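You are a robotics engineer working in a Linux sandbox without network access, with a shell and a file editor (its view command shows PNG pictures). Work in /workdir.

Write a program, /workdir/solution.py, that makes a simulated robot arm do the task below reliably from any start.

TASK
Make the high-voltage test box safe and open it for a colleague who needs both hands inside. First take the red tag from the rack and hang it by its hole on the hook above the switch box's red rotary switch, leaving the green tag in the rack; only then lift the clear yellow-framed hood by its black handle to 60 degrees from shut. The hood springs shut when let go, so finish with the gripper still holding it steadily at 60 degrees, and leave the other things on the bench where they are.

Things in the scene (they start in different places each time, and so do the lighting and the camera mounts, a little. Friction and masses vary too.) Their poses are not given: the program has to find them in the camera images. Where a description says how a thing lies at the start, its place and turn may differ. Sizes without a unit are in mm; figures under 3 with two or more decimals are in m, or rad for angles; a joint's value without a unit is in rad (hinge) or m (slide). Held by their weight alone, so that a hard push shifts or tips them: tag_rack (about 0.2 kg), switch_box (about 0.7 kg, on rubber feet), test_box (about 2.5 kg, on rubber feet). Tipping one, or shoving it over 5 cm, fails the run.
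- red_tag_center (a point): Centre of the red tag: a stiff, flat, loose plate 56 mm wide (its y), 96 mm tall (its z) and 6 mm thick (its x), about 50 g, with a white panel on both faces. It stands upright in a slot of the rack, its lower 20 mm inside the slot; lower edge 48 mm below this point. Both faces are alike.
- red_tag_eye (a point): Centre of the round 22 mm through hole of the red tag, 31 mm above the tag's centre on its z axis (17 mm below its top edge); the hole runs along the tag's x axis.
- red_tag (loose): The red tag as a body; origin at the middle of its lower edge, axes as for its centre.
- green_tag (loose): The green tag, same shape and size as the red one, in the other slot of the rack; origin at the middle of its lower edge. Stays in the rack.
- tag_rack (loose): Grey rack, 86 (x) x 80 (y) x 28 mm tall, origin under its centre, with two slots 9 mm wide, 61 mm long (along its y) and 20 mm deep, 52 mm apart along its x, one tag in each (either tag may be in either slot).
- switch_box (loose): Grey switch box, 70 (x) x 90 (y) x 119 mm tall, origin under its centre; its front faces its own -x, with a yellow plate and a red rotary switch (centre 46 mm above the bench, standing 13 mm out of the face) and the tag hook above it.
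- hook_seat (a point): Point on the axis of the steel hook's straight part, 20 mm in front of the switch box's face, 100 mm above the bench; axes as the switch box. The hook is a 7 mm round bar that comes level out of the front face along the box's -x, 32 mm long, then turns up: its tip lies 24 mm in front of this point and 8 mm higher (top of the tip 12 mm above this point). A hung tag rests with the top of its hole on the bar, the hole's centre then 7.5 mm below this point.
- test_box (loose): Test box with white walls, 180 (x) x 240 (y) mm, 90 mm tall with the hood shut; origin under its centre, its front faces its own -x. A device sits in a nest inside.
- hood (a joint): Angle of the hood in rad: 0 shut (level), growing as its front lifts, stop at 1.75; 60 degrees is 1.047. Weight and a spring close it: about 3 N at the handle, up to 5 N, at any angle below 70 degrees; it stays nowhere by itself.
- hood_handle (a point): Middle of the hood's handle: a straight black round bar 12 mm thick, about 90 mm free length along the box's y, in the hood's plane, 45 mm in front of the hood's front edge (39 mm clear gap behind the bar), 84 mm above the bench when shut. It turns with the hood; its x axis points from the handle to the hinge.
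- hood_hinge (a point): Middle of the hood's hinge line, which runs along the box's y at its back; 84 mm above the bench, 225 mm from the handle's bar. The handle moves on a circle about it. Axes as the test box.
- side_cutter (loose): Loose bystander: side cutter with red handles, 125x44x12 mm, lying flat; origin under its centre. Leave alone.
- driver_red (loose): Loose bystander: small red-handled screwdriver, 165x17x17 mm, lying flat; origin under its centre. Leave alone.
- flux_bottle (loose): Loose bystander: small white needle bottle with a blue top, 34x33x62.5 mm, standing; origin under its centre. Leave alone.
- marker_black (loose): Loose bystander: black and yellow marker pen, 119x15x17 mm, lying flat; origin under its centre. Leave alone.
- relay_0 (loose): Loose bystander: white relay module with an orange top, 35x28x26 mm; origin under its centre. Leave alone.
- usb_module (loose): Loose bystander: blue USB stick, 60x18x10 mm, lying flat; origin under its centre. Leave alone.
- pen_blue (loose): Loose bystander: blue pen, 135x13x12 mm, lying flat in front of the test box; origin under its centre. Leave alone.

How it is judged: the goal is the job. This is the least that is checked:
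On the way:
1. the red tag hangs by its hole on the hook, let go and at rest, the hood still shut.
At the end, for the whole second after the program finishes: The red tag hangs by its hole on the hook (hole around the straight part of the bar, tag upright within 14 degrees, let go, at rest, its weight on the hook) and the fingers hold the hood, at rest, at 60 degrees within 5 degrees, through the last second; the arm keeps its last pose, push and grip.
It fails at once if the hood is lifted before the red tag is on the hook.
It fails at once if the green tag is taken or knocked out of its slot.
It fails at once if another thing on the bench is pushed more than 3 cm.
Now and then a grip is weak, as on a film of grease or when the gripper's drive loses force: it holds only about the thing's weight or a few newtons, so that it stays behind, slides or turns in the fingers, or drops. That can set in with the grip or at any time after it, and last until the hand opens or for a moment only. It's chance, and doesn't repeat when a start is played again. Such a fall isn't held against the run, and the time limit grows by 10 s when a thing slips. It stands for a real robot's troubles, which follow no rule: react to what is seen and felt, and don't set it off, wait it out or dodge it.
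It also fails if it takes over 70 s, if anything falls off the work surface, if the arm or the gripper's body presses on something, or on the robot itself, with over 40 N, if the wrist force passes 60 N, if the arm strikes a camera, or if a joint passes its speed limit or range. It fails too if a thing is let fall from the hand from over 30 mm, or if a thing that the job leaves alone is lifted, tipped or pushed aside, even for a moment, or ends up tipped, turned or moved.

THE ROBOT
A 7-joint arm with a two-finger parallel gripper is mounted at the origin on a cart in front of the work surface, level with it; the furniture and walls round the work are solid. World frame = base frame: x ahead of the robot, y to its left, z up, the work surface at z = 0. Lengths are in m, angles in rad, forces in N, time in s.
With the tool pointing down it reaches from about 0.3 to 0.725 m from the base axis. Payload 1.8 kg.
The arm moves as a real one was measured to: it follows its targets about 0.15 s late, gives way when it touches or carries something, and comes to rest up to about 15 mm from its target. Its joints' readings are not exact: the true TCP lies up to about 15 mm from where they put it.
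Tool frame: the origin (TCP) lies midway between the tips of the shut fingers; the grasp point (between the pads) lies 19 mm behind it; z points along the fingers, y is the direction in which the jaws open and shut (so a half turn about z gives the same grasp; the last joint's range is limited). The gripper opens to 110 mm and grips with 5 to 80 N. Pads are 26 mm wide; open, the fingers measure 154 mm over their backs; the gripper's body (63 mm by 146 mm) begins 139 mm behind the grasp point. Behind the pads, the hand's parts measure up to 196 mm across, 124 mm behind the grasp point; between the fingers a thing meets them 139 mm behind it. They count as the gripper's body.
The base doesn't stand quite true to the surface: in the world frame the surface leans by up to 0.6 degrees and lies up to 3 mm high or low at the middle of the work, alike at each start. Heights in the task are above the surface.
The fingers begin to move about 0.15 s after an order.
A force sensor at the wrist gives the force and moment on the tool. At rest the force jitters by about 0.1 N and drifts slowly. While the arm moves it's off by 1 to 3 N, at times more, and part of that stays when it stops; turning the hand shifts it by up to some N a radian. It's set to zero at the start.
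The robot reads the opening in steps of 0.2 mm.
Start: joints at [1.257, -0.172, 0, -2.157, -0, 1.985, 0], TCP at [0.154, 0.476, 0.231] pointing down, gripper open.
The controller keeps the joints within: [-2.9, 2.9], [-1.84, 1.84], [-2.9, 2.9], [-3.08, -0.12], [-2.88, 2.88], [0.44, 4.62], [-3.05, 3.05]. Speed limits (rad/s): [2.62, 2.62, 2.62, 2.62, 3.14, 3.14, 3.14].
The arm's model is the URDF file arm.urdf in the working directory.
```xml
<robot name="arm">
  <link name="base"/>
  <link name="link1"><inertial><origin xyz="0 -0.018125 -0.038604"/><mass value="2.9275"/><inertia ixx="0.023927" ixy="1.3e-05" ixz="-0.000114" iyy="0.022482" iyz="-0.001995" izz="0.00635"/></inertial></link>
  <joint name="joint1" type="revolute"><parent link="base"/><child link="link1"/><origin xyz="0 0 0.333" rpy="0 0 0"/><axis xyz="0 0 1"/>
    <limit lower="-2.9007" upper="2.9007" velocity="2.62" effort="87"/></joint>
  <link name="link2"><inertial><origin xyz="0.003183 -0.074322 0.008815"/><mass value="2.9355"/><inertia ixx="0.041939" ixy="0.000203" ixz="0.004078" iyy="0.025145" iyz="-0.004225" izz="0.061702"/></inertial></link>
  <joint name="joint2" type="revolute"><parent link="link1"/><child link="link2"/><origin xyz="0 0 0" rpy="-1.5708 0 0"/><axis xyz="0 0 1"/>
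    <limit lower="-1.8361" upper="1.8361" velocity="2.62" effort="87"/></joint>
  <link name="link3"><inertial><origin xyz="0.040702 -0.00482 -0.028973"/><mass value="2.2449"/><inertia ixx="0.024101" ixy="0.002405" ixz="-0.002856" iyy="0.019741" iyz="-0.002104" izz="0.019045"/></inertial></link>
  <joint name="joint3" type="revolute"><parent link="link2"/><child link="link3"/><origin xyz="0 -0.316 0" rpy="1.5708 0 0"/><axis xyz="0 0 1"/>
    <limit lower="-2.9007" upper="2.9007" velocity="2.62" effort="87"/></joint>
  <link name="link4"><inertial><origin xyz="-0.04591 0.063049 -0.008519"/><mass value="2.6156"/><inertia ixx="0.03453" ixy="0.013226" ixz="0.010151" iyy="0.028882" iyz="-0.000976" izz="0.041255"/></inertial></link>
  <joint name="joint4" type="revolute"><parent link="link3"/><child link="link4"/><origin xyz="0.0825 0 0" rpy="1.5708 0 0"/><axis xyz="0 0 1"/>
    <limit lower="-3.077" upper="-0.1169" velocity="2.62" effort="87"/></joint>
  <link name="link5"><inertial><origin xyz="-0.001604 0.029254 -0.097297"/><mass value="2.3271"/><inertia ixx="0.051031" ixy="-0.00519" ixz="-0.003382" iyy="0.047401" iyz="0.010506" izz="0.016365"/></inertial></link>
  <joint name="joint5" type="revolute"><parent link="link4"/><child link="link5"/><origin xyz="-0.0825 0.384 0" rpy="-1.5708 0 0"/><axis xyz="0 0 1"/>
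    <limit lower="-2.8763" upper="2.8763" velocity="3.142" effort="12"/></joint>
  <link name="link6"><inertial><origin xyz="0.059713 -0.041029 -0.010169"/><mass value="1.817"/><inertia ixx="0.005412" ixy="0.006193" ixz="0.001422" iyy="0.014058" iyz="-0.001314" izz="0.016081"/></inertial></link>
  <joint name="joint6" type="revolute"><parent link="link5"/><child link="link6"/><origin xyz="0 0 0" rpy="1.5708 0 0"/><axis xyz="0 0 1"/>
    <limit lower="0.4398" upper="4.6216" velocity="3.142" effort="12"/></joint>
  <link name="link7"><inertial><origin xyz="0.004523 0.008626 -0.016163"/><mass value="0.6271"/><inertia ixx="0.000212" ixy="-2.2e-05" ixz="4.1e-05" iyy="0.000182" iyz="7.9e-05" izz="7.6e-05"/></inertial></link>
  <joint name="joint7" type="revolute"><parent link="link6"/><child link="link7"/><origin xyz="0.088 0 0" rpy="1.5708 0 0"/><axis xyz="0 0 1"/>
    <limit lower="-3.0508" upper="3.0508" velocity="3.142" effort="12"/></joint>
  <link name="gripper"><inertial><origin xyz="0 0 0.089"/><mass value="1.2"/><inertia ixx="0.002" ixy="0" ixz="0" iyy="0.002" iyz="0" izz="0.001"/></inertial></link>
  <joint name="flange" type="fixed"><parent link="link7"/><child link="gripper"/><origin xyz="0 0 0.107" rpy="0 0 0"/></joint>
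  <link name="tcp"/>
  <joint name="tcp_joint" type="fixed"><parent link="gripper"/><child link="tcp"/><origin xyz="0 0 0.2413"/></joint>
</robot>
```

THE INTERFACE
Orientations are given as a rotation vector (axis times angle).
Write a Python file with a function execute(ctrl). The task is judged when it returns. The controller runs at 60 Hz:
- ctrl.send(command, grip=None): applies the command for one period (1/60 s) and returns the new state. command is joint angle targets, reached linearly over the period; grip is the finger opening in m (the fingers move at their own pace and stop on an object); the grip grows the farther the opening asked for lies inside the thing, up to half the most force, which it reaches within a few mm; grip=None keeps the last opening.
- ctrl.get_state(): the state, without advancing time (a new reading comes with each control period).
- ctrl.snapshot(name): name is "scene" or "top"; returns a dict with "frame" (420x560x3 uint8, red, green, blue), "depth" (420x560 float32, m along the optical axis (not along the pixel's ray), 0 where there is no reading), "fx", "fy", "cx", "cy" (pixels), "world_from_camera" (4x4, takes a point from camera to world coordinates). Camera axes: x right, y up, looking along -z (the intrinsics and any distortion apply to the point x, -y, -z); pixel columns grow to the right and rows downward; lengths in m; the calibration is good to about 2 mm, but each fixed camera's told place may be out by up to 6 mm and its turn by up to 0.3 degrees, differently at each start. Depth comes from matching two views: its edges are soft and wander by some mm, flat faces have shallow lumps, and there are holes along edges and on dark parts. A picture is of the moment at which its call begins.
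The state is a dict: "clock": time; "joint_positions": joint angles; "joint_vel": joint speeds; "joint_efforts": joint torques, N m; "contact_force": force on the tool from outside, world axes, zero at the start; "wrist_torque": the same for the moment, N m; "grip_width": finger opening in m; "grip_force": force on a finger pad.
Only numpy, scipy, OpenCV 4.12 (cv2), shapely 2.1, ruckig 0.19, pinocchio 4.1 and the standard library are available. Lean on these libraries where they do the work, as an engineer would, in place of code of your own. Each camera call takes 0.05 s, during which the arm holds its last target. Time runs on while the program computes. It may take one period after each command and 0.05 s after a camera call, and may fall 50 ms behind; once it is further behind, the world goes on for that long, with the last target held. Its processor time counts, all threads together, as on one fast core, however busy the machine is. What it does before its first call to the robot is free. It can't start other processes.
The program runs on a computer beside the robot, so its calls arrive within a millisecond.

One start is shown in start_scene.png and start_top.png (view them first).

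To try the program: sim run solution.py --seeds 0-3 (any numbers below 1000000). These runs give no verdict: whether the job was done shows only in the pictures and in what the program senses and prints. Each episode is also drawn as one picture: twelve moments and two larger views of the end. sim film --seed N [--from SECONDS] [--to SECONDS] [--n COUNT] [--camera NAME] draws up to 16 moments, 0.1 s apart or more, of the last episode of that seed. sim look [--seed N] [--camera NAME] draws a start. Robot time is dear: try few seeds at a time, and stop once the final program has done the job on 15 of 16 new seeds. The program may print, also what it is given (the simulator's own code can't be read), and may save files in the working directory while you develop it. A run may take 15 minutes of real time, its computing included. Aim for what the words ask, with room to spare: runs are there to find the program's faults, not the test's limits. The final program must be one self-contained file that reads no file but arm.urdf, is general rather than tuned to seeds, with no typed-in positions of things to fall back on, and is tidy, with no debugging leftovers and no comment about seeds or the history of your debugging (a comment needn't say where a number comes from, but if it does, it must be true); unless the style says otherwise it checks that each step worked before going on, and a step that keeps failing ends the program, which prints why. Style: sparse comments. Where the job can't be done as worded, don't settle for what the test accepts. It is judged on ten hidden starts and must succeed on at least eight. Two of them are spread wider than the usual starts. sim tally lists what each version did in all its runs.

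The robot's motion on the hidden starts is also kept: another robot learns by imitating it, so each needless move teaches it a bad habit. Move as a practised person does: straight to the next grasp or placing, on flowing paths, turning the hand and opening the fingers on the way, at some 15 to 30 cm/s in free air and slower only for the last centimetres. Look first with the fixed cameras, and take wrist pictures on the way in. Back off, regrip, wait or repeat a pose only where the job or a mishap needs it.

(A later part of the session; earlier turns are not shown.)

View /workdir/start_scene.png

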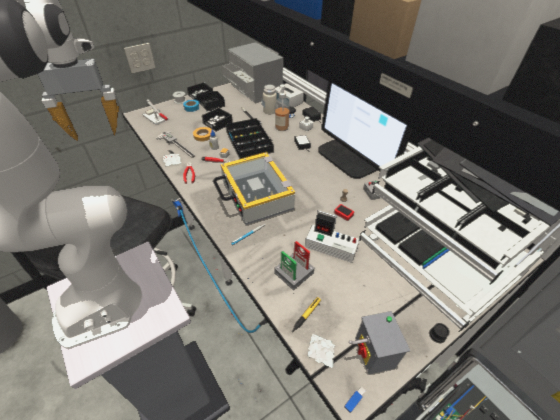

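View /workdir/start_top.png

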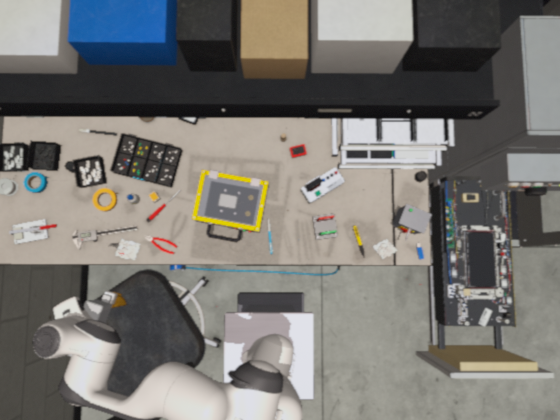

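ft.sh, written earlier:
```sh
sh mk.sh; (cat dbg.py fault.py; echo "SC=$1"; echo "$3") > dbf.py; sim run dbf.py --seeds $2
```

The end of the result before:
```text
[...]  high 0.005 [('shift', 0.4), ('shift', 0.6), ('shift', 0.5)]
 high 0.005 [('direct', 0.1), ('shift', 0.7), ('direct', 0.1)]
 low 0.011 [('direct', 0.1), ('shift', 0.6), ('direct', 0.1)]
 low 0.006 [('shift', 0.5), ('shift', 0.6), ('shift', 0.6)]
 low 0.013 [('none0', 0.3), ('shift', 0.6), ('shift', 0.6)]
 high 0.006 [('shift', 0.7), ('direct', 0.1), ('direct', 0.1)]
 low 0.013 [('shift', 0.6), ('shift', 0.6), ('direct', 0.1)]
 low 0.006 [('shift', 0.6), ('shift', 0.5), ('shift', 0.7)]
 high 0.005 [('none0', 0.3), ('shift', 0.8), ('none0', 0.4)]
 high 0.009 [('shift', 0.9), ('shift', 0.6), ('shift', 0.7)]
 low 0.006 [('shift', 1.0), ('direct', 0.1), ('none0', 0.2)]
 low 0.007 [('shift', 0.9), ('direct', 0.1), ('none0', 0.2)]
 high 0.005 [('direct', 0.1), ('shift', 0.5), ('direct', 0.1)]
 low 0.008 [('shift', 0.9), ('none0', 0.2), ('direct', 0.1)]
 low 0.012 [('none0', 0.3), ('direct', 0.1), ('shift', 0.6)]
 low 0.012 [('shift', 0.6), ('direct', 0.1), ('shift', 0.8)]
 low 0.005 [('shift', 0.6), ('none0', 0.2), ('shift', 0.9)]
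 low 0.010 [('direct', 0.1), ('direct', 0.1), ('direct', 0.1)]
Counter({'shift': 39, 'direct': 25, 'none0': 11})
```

```bash
cd /workdir; sh ft.sh "dict(mid=1.6)" 12-15
```

```text
seed 12: ran (56.77 s, 0.78 s of it while the program computed)
  peaks (forces smoothed over 0.04 s; joint_speed as a share of its limit): {'wrist_N': 5.93, 'joint_speed': 0.38}
  printed:
    t0.0 dhand [-4.4 -9.5 -4.9] 
    t2.3 dhand [-3.9  4.6 -5.7] 
    t4.8 dhand [-0.3 -0.8  0.3] ('tag', [-0.6, 0.0, 0.7], 0.01)
    EMULATED mid 6.0
    t6.3 dhand [1.4 2.3 1.1] ('tag', [-4.3, 0.0, 28.4], 0.12)
    Mishap: the tag slipped out of the fingers.
    Mishap: no firm grip on the tag.
    Mishap: no firm grip on the tag.
    Mishap: no firm grip on the tag.
    Mishap: no firm grip on the tag.
    Stopped: could not hang the red tag.
    data/r_220308370.pkl end 55.4
seed 13: ran (24.7 s, 0.33 s of it while the program computed)
  peaks (forces smoothed over 0.04 s; joint_speed as a share of its limit): {'wrist_N': 11.59, 'joint_speed': 0.84}
  printed:
    t0.0 dhand [ -7.    0.3 -10.1] 
    t2.5 dhand [-4.1  4.8 -3.2] 
    t5.2 dhand [-0.3 -0.   0.7] ('tag', [-0.3, 0.0, 0.6], 0.0)
    EMULATED mid 6.2
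    t6.2 dhand [0.2 0.9 0.6] ('tag', [0.8, 0.0, 1.0], 0.0)
    Mishap: the tag slipped out of the fingers.
    t13.9 dhand [-0.2  0.6  0.2] ('tag', [18.1, 0.0, -4.3], -0.71)
    t16.2 dhand [ 1.   0.2 -0.5] ('tag', [18.8, 0.0, -5.4], -0.73)
    The tag shifted in the fingers or touched something; looking again.
    t17.0 dhand [ 0.2 -0.2  0.3] ('tag', [25.3, 0.0, -7.1], -0.95)
    t17.8 dhand [-0.7  0.2 -0.3] ('tag', [26.7, 0.0, -6.0], -0.98)
    t18.4 dhand [ 1.4  1.2 -0.2] ('tag', [25.9, 0.0, -5.0], -0.96)
    t19.4 dhand [-1.5 -0.2 -3.4] ('tag', [26.1, 0.0, -5.3], -0.96)
    Mishap: the tag slipped out of the fingers.
    Stopped: the fallen red tag lies where the fingers cannot get at it.
    data/r_220202641.pkl end 23.4
seed 14: ran (12.21 s, 0.07 s of it while the program computed)
  peaks (forces smoothed over 0.04 s; joint_speed as a share of its limit): {'wrist_N': 2.3, 'joint_speed': 0.32}
  printed:
    t0.0 dhand [-9.8  0.1 -3.5] 
    t2.4 dhand [-5.7  4.6  0.3] 
    t4.9 dhand [ 0.1  0.5 -0.3] ('tag', [-0.2, 0.0, 0.6], -0.0)
    EMULATED mid 6.0
    Mishap: the tag slipped out of the fingers.
    Stopped: cannot find the red tag on the bench after it slipped.
    data/r_220118427.pkl end 10.9
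seed 15: ran (46.9 s, 0.7 s of it while the program computed)
  peaks (forces smoothed over 0.04 s; joint_speed as a share of its limit): {'wrist_N': 17.32, 'joint_speed': 0.85}
  printed:
    t0.0 dhand [-3.7  0.3 -9. ] 
    t2.2 dhand [-6.5  4.7 -0.1] 
    t4.7 dhand [-0.8 -0.2 -2. ] ('tag', [0.0, 0.0, 0.8], 0.01)
    EMULATED mid 5.9
    t6.3 dhand [0.9 1.6 0.4] ('tag', [-0.7, 0.0, 43.7], 0.1)
    Mishap: the tag slipped out of the fingers.
    t30.5 dhand [-2.1 -0.  -1.6] ('tag', [-14.9, 0.0, 28.3], 0.89)
    The tag shifted in the fingers or touched something; looking again.
    t30.9 dhand [0.2 0.7 0.3] ('tag', [-20.7, 0.0, 27.5], 0.94)
    t31.3 dhand [0. 0. 0.] ('tag', [-20.9, 0.0, 27.5], 0.94)
    t33.1 dhand [ 2.5 -1.9 -1.9] ('tag', [-35.1, 0.0, 24.0], 1.0)
    The tag shifted in the fingers or touched something; looking again.
    t33.6 dhand [0.1 0.7 1. ] ('tag', [-18.2, 0.0, 20.2], 0.85)
    t34.3 dhand [-1.  -0.5 -0.4] ('tag', [-9.2, 0.0, 16.9], 0.73)
    The tag shifted in the fingers or touched something; looking again.
    t34.6 dhand [-0.8  0.2  0.5] ('tag', [-8.0, -0.0, 16.4], 0.72)
    t35.3 dhand [ 1.4  0.9 -0.4] ('tag', [-7.7, 0.0, 16.4], 0.72)
    t35.8 dhand [ 0.4  0.4 -0.1] ('tag', [-6.1, -0.0, 16.0], 0.71)
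    t36.7 dhand [ 0.9 -0.5  1. ] ('tag', [-6.2, 0.0, 15.3], 0.71)
    t41.0 dhand [ 2.7 -1.2 -4.1] 
    Done: the red tag hangs on the hook and the hood is held at 60.6 degrees.
    data/r_220413733.pkl end 45.5
seed 12 drawn, picture: /workdir/pics/film_69_12.png
seed 13 drawn, picture: /workdir/pics/film_69_13.png
seed 14 drawn, picture: /workdir/pics/film_69_14.png
seed 15 drawn, picture: /workdir/pics/film_69_15.png
4 run
```

```bash
cd /workdir; python an.py 202641 9 24; cp a.png c.png; cp b.png d.png; python an.py 308370 8 22
```

View /workdir/c.png

View /workdir/d.png

View /workdir/a.png

View /workdir/pics/film_69_12.png

View /workdir/pics/film_69_14.png

```text
gaps [(9.98, 0.32), (10.85, 0.07), (12.17, 0.07), (13.88, 0.07), (16.2, 0.07), (17.0, 0.07), (17.83, 0.07), (18.45, 0.07), (19.35, 0.07), (21.05, 0.07)]
gaps [(8.88, 0.07), (11.35, 0.23), (13.02, 0.07), (14.23, 0.07), (19.0, 0.23), (20.8, 0.07)]
```

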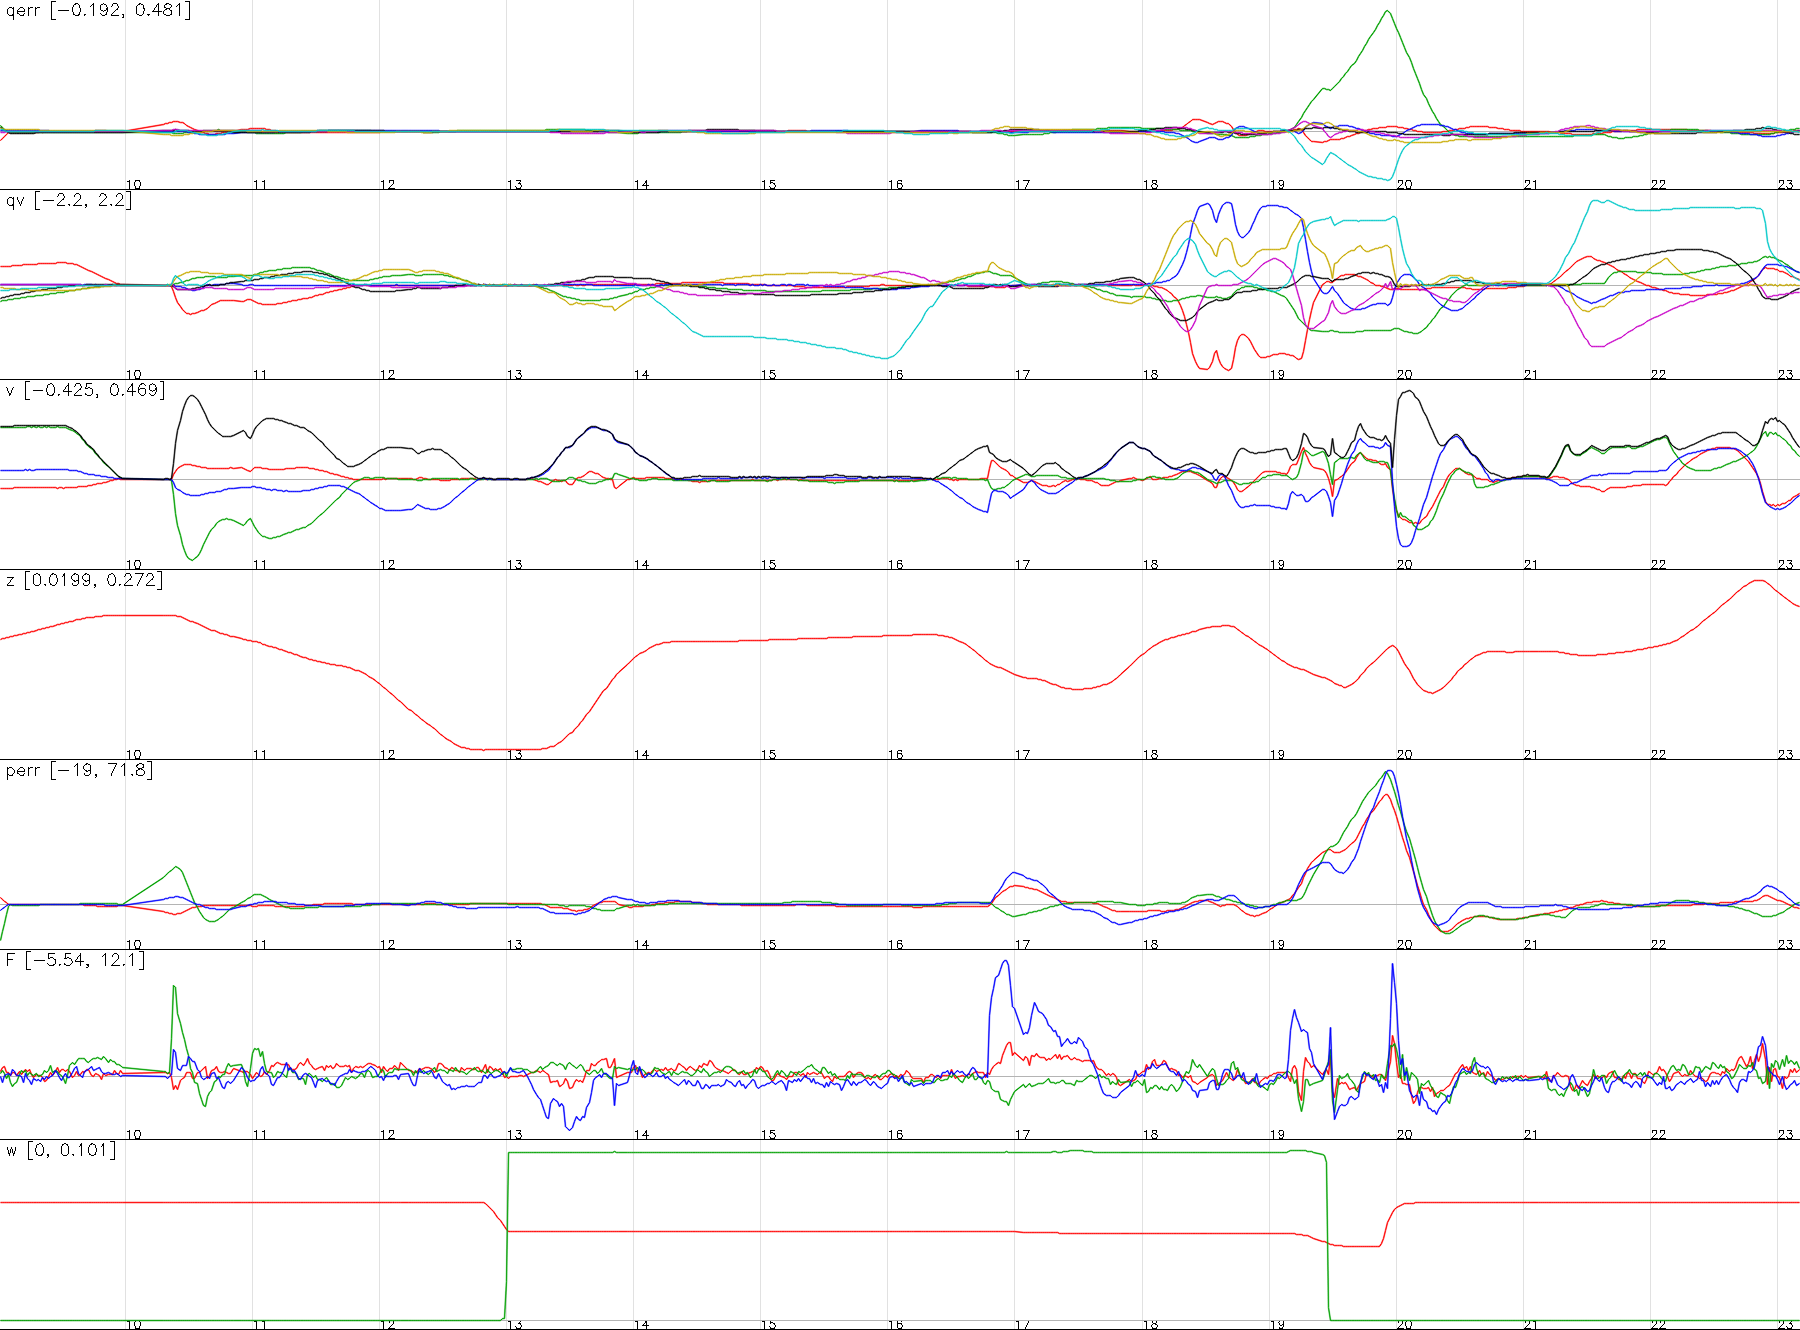

